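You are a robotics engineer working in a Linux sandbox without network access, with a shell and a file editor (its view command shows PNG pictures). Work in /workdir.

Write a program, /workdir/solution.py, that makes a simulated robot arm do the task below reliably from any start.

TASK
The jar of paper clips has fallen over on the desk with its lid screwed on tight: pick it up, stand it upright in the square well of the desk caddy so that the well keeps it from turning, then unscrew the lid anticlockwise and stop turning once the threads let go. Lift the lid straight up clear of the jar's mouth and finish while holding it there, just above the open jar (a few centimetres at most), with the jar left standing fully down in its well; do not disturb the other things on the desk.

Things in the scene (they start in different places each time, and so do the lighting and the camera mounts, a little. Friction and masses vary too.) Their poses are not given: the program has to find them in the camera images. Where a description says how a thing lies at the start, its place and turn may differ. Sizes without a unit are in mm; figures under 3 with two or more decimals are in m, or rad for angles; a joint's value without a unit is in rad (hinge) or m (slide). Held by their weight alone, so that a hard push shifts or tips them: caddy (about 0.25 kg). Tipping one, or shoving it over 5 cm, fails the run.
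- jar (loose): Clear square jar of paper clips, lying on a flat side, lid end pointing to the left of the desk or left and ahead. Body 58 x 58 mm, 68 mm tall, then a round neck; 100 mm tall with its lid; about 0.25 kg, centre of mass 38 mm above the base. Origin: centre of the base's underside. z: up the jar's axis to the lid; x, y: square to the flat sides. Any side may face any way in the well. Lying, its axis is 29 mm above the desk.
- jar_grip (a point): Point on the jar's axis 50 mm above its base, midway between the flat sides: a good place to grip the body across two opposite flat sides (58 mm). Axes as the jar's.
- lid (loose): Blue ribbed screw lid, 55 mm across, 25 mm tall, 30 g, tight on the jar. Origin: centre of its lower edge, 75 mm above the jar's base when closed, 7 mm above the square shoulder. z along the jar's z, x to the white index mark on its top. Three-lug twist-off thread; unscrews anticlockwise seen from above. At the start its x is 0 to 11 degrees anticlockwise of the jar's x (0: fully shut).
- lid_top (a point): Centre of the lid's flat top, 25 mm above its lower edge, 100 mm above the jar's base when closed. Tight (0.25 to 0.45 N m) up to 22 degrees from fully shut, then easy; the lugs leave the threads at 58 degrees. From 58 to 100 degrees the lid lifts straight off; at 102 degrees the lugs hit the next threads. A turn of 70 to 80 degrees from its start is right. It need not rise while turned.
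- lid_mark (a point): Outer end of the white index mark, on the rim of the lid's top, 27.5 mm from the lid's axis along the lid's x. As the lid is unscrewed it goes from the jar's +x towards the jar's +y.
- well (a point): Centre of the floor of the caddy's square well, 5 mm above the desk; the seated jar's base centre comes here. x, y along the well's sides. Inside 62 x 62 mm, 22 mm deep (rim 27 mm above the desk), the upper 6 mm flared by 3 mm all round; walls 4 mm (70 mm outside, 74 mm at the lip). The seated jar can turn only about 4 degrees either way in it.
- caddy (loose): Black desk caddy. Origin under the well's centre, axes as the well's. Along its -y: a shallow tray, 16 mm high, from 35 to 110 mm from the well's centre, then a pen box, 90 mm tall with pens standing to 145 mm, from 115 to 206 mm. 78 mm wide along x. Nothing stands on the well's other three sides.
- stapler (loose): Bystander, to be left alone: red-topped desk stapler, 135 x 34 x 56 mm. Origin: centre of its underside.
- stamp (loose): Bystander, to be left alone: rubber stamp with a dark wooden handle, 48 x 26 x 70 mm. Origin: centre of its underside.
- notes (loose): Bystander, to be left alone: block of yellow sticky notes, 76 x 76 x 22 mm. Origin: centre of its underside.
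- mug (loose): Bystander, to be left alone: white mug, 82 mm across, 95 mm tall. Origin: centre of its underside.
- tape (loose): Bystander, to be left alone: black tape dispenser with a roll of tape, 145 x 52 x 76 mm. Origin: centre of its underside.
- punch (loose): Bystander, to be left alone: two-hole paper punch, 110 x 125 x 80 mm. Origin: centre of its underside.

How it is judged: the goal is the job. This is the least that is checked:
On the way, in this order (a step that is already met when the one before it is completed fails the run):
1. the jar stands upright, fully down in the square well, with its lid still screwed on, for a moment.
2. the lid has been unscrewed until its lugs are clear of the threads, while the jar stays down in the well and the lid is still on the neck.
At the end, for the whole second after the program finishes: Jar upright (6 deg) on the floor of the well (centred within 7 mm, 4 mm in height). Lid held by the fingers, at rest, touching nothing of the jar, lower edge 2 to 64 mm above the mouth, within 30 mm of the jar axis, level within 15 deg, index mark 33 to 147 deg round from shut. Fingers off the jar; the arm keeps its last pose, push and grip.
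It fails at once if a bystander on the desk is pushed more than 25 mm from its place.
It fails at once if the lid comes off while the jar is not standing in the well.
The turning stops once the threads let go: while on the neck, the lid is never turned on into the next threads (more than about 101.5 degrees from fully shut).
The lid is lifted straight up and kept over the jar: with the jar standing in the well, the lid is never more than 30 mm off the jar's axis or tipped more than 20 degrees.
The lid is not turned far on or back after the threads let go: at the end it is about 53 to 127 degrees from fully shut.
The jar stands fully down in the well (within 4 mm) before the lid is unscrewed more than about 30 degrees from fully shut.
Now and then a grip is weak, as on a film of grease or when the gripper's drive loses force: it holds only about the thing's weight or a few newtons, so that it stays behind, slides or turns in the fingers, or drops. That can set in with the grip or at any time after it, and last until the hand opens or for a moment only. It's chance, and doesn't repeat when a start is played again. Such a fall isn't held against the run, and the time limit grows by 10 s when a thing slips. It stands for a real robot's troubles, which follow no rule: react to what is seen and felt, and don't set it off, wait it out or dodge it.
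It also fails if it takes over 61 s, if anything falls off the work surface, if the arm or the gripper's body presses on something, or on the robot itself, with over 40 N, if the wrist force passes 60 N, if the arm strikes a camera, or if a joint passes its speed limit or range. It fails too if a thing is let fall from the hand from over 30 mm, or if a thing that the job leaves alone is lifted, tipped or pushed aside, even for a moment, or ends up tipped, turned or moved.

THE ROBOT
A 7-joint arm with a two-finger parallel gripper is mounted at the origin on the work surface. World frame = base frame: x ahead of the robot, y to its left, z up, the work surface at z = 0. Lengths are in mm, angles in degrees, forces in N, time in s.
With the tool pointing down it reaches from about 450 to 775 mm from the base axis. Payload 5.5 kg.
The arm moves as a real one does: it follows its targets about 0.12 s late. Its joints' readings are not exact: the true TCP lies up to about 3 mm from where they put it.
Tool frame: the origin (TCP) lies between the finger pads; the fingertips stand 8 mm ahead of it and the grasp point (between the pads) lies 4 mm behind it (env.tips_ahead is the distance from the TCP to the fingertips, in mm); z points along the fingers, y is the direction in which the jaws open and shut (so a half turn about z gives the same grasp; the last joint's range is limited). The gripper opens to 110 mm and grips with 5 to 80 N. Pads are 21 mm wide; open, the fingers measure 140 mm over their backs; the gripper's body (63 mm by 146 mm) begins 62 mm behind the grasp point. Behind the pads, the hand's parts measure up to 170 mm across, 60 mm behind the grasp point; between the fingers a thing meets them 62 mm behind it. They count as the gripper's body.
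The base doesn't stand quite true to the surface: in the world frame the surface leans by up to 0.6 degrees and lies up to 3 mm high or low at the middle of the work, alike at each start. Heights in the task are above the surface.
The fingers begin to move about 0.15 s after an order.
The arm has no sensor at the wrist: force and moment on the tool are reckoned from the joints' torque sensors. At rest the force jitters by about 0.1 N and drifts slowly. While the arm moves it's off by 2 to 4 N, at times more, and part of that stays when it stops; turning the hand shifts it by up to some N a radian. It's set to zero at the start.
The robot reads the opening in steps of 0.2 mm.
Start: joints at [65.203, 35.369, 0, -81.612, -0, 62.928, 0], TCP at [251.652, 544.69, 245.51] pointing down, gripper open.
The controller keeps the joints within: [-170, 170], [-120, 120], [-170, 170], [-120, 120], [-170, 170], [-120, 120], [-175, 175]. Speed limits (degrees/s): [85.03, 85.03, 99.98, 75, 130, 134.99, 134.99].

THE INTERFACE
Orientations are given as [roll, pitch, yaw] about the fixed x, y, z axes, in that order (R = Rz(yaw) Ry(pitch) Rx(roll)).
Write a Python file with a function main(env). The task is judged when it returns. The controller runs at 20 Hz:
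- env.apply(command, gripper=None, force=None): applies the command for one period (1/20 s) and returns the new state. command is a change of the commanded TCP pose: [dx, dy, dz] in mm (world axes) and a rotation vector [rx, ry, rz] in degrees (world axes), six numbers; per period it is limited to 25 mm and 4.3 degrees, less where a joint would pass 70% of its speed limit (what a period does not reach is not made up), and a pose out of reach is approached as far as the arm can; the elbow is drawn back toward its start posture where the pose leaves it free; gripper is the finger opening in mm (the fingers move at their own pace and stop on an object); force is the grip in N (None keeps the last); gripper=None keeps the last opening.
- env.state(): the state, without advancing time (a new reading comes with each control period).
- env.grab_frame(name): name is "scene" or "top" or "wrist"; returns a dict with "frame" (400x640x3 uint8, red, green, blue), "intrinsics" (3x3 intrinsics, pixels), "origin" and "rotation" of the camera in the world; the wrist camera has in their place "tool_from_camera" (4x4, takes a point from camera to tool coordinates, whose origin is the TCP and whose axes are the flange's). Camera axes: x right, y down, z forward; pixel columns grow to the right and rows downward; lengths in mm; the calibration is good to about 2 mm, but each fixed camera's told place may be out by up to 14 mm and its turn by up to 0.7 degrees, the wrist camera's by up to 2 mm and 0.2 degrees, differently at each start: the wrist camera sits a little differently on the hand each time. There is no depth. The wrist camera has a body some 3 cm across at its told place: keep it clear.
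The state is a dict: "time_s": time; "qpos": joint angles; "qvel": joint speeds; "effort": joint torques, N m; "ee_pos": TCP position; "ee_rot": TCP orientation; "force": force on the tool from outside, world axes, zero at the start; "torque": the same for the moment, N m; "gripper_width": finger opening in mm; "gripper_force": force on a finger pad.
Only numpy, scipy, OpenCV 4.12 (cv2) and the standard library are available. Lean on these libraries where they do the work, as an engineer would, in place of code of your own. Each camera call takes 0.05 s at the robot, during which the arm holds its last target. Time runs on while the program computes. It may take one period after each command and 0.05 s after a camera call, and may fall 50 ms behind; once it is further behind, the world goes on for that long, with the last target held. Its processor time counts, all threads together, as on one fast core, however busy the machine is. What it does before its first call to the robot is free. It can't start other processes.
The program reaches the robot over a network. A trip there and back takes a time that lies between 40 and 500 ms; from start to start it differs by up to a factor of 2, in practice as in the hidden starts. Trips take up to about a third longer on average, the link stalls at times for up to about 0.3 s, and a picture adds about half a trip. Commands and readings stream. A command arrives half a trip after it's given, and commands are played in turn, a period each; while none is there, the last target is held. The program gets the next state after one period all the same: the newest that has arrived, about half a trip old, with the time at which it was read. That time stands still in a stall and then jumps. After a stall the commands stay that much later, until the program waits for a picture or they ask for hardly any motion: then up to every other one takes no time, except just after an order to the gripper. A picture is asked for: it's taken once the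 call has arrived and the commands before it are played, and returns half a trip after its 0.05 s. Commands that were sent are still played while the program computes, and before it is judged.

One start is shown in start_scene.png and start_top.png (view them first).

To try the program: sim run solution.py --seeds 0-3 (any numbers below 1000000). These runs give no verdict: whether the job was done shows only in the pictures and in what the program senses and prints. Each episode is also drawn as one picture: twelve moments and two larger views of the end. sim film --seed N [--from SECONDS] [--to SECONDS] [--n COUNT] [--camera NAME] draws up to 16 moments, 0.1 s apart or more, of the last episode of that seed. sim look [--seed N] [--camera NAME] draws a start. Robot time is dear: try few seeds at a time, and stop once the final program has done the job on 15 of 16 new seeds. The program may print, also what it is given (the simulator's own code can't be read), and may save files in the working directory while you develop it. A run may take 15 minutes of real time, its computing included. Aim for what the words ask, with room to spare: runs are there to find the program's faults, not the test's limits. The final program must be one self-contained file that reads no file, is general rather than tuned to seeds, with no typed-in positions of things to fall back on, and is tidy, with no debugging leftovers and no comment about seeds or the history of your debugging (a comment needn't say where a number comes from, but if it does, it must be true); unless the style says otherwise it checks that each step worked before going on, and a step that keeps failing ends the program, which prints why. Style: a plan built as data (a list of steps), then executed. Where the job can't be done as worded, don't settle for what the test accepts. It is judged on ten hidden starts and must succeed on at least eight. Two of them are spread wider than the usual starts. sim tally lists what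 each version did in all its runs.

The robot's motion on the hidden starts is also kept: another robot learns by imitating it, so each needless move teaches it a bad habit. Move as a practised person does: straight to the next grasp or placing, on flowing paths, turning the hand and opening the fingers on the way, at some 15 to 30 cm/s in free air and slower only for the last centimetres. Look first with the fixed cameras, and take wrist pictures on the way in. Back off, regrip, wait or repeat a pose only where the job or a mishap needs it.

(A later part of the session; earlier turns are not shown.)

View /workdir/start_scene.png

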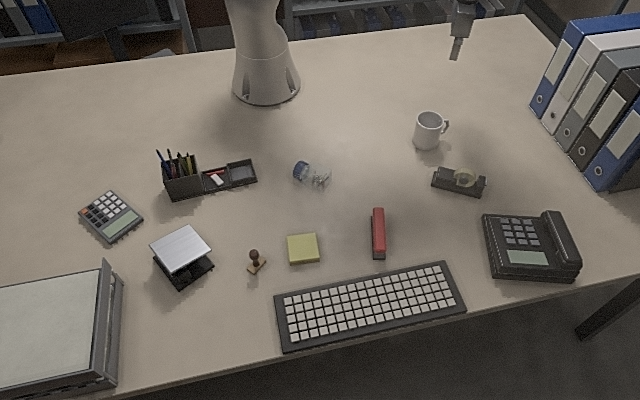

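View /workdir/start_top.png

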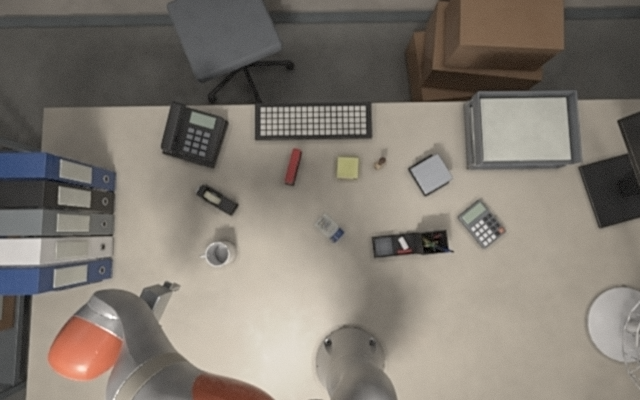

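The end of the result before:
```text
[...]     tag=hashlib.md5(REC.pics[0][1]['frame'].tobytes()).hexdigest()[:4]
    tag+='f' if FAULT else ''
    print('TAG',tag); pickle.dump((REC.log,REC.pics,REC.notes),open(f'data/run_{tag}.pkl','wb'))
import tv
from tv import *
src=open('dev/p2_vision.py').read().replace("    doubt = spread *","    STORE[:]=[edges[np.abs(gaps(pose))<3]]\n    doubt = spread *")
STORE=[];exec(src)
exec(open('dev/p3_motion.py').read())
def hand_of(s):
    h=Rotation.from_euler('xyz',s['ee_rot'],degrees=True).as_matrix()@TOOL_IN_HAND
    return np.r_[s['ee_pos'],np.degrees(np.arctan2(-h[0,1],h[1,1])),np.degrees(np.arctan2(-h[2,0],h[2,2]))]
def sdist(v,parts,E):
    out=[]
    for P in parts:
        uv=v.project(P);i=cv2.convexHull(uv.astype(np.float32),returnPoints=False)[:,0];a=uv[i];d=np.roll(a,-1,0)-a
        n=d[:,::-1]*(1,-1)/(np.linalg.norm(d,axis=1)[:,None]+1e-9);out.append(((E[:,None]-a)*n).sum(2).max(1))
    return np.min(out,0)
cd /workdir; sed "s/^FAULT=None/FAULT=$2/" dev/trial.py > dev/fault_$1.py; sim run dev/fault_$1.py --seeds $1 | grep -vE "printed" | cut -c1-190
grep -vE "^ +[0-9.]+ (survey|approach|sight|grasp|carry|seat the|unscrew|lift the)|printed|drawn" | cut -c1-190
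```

```bash
cd /workdir; cat dev/tv.py dev/show.py dev/bias.py; ls data; sim tally | tail -30
```

```text
import pickle,time,glob
exec(open('dev/p1_head.py').read()+open('dev/p2_vision.py').read())
np.set_printoptions(precision=1,suppress=True,linewidth=200)
def fixed(f): return View(f,Rotation.from_euler('xyz',f['rotation'],degrees=True).as_matrix(),f['origin'])
def wrist(f,s):
    R=Rotation.from_euler('xyz',s['ee_rot'],degrees=True).as_matrix();T=np.array(f['tool_from_camera'])
    return View(f,R@T[:3,:3],s['ee_pos']+R@T[:3,3])
def draw(im,v,parts,col,k=1):
    for p in parts:
        h=cv2.convexHull(np.round(((v.project(p)+.5)*k-.5)*8).astype(np.int32));cv2.polylines(im,[h],True,col,1,cv2.LINE_AA,3)
if __name__=='__main__':
    out=[]
    for k in range(12):
        d=pickle.load(open(f'data/start{k}.pkl','rb'));t=time.time()
        top,sc=fixed(d['top']),fixed(d['scene']);t1=time.time()
        c=find_caddy(top,sc);t2=time.time()
        j=find_jar(top,0,True);j2,sup=fit_jar(top,j,(8,8,.01,10,.01),(3,2));t3=time.time()
        ob=Obstacles(top,j2,c);t4=time.time()
        print(k,c,j,j2,'%.2f'%sup,find_jar(sc,0,True),np.diff([t,t1,t2,t3,t4])*1000)
        im=np.ascontiguousarray(DESK.warp(top,d['top']['frame'][...,::-1].copy(),0));im=cv2.resize(im,None,fx=2,fy=2)
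        for D,col in zip(ob.distances,[(0,255,0),(0,255,255),(0,128,255),(0,0,255),(255,0,255)]):
            cs=cv2.findContours(cv2.resize((D==0).astype(np.uint8),None,fx=2,fy=2),cv2.RETR_LIST,1)[0];cv2.drawContours(im,cs,-1,col,1)
        for p in (LID,BODY):
            cells=(placed(j2,p)[:,:2]-DESK.corner)/2;cv2.polylines(im,[cv2.convexHull(cells[:,::-1].astype(np.int32))],True,(255,0,0))
        out.append(im[::-1,::-1][:,40:660])
    cv2.imwrite('pics/e.png',np.vstack([np.hstack(out[i:i+3]) for i in range(0,12,3)]))
import sys,types
sys.modules['program']=types.ModuleType('program');sys.modules['program'].Grip=namedtuple('Grip','base lean')
from tv import *
import sys
log,pics,notes=pickle.load(open(f'data/run_{sys.argv[1]}.pkl','rb'))
ims=[]
for i,(n,f,s,k) in enumerate(pics):
    if i<2: continue
    im=f['frame'][...,::-1].copy()
    if n=='wrist':
        v=wrist(f,s)
        for _,np_,a in notes:
            if np_==i+1:
                if a[0]=='jar': draw(im,v,[placed(a[1],p) for p in (LID,BODY)],(0,255,0))
                if a[0]=='caddy': draw(im,v,[placed(a[2],p) for p in CADDY],(0,255,0))
                if a[0]=='lid': draw(im,v,[placed(a[2],LID)]+[placed(a[4],p) for p in CADDY],(0,255,0))
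    cv2.putText(im,'%d %.1f'%(i,s['time_s']),(5,20),0,.6,(0,255,255));ims.append(im)
while len(ims)%3: ims.append(ims[0]*0)
cv2.imwrite('pics/e.png',np.vstack([np.hstack(ims[i:i+3]) for i in range(0,len(ims),3)]))
if len(sys.argv)>2:
    z=np.cumsum([l[0][2] for l in log])+245.51
    for (c,g,f,s),zz in zip(log,z):
        if float(sys.argv[2])<=s['time_s']<=float(sys.argv[3]): print('%.2f'%s['time_s'],c,g,'zc %.2f z %.2f'%(zz,s['ee_pos'][2]),'yaw %.1f'%s['ee_rot'][2],s['force'],'tz %.2f'%s['torque'][2],'w %.1f f %.1f'%(s['gripper_width'],s['gripper_force']))
import cal
from cal import *
import sys
D=[]
for tag in sys.argv[1:]:
    log,pics,notes=pickle.load(open(f'data/run_{tag}.pkl','rb'))
    i=[n for _,n,a in notes if a[0]=='held'][0]-1;held=[a for _,n,a in notes if a[0]=='held'][0][1];cad=[a for _,n,a in notes if a[0]=='caddy'][0][2]
    k=[k for k,n,a in notes if a[0]=='seat'][0];L=[(n,a) for _,n,a in notes if a[0]=='lid'][0]
    D.append((wrist(*pics[i][1:3]),hand_of(pics[i][2]),held,cad,hand_of(log[k-1][3]),wrist(*pics[L[0]-1][1:3]),L[1][2]))
for rt,rb,zb in ((27.5,27.5,75),(27.2,27.5,75),(27.2,27.2,75),(27.0,27.3,75),(27.2,27.3,74.5)):
    cal.LID=np.vstack([ring(rb,zb),ring(rt,98.4),ring(rt-2.3,100)]);out=[]
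    for v,h,held,cad,hs,v2,lid in D:
        f=fit_lid(v,held,(4,4,4,0,0));g=Grip.between(h,f.pose);j=g.jar(hs);f2=fit_lid(v2,lid,(4,4,4,0,0));F=frame(np.r_[0,0,0,hs[3],0])
        out.append(np.r_[(j[:3]-cad[:3]-(0,0,5))@F,(f2.pose-j)[:3]@F,f.support*10,f2.support*10,fit_lid(v,f.pose,(30,30,30,0,15)).pose[4]-f.pose[4]])
    print(rt,rb,zb,np.mean(out,0),np.std(out,0))
explore.pkl
run_1d63.pkl
run_2a81.pkl
run_2b19.pkl
run_403c.pkl
run_4ed0.pkl
run_5354.pkl
run_548a.pkl
run_56b2.pkl
run_6440f.pkl
run_7336f.pkl
run_741d.pkl
run_815d.pkl
run_8cd6f.pkl
start0.pkl
start1.pkl
start10.pkl
start11.pkl
start2.pkl
start3.pkl
start4.pkl
start5.pkl
start6.pkl
start7.pkl
start8.pkl
start9.pkl
version 1, dev/cap.py: 1 runs, on seeds 0; peak wrist force 0 N, highest fall 0 mm, largest shift of a thing to be left alone 0 mm
version 2, dev/cap.py: 11 runs, on seeds 1-11; peak wrist force 0 N, highest fall 0 mm, largest shift of a thing to be left alone 0 mm
version 3, dev/explore.py: 1 runs, on seeds 3; peak wrist force 1 N, highest fall 0 mm, largest shift of a thing to be left alone 0 mm
version 4, dev/trial.py: 1 runs, on seeds 3; peak wrist force 44 N, highest fall 0 mm, largest shift of a thing to be left alone 0 mm
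version 5, dev/trial.py: 6 runs, on seeds 0-2,4-6; peak wrist force 15 N, highest fall 10 mm, largest shift of a thing to be left alone 0 mm
version 6, dev/trial.py: 3 runs, on seeds 2,4,6; peak wrist force 32 N, highest fall 1 mm, largest shift of a thing to be left alone 0 mm
version 7, dev/trial.py: 6 runs, on seeds 0-1,5,7-9; peak wrist force 33 N, highest fall 1 mm, largest shift of a thing to be left alone 0 mm
version 8, dev/fault_10.py: 1 runs, on seeds 10; peak wrist force 39 N, highest fall 3 mm, largest shift of a thing to be left alone 0 mm
version 9, dev/fault_11.py: 1 runs, on seeds 11; peak wrist force 41 N, highest fall 42 mm, largest shift of a thing to be left alone 0 mm
version 10, dev/fault_12.py: 1 runs, on seeds 12; peak wrist force 33 N, highest fall 3 mm, largest shift of a thing to be left alone 0 mm
The program as it stands hasn't run.
```

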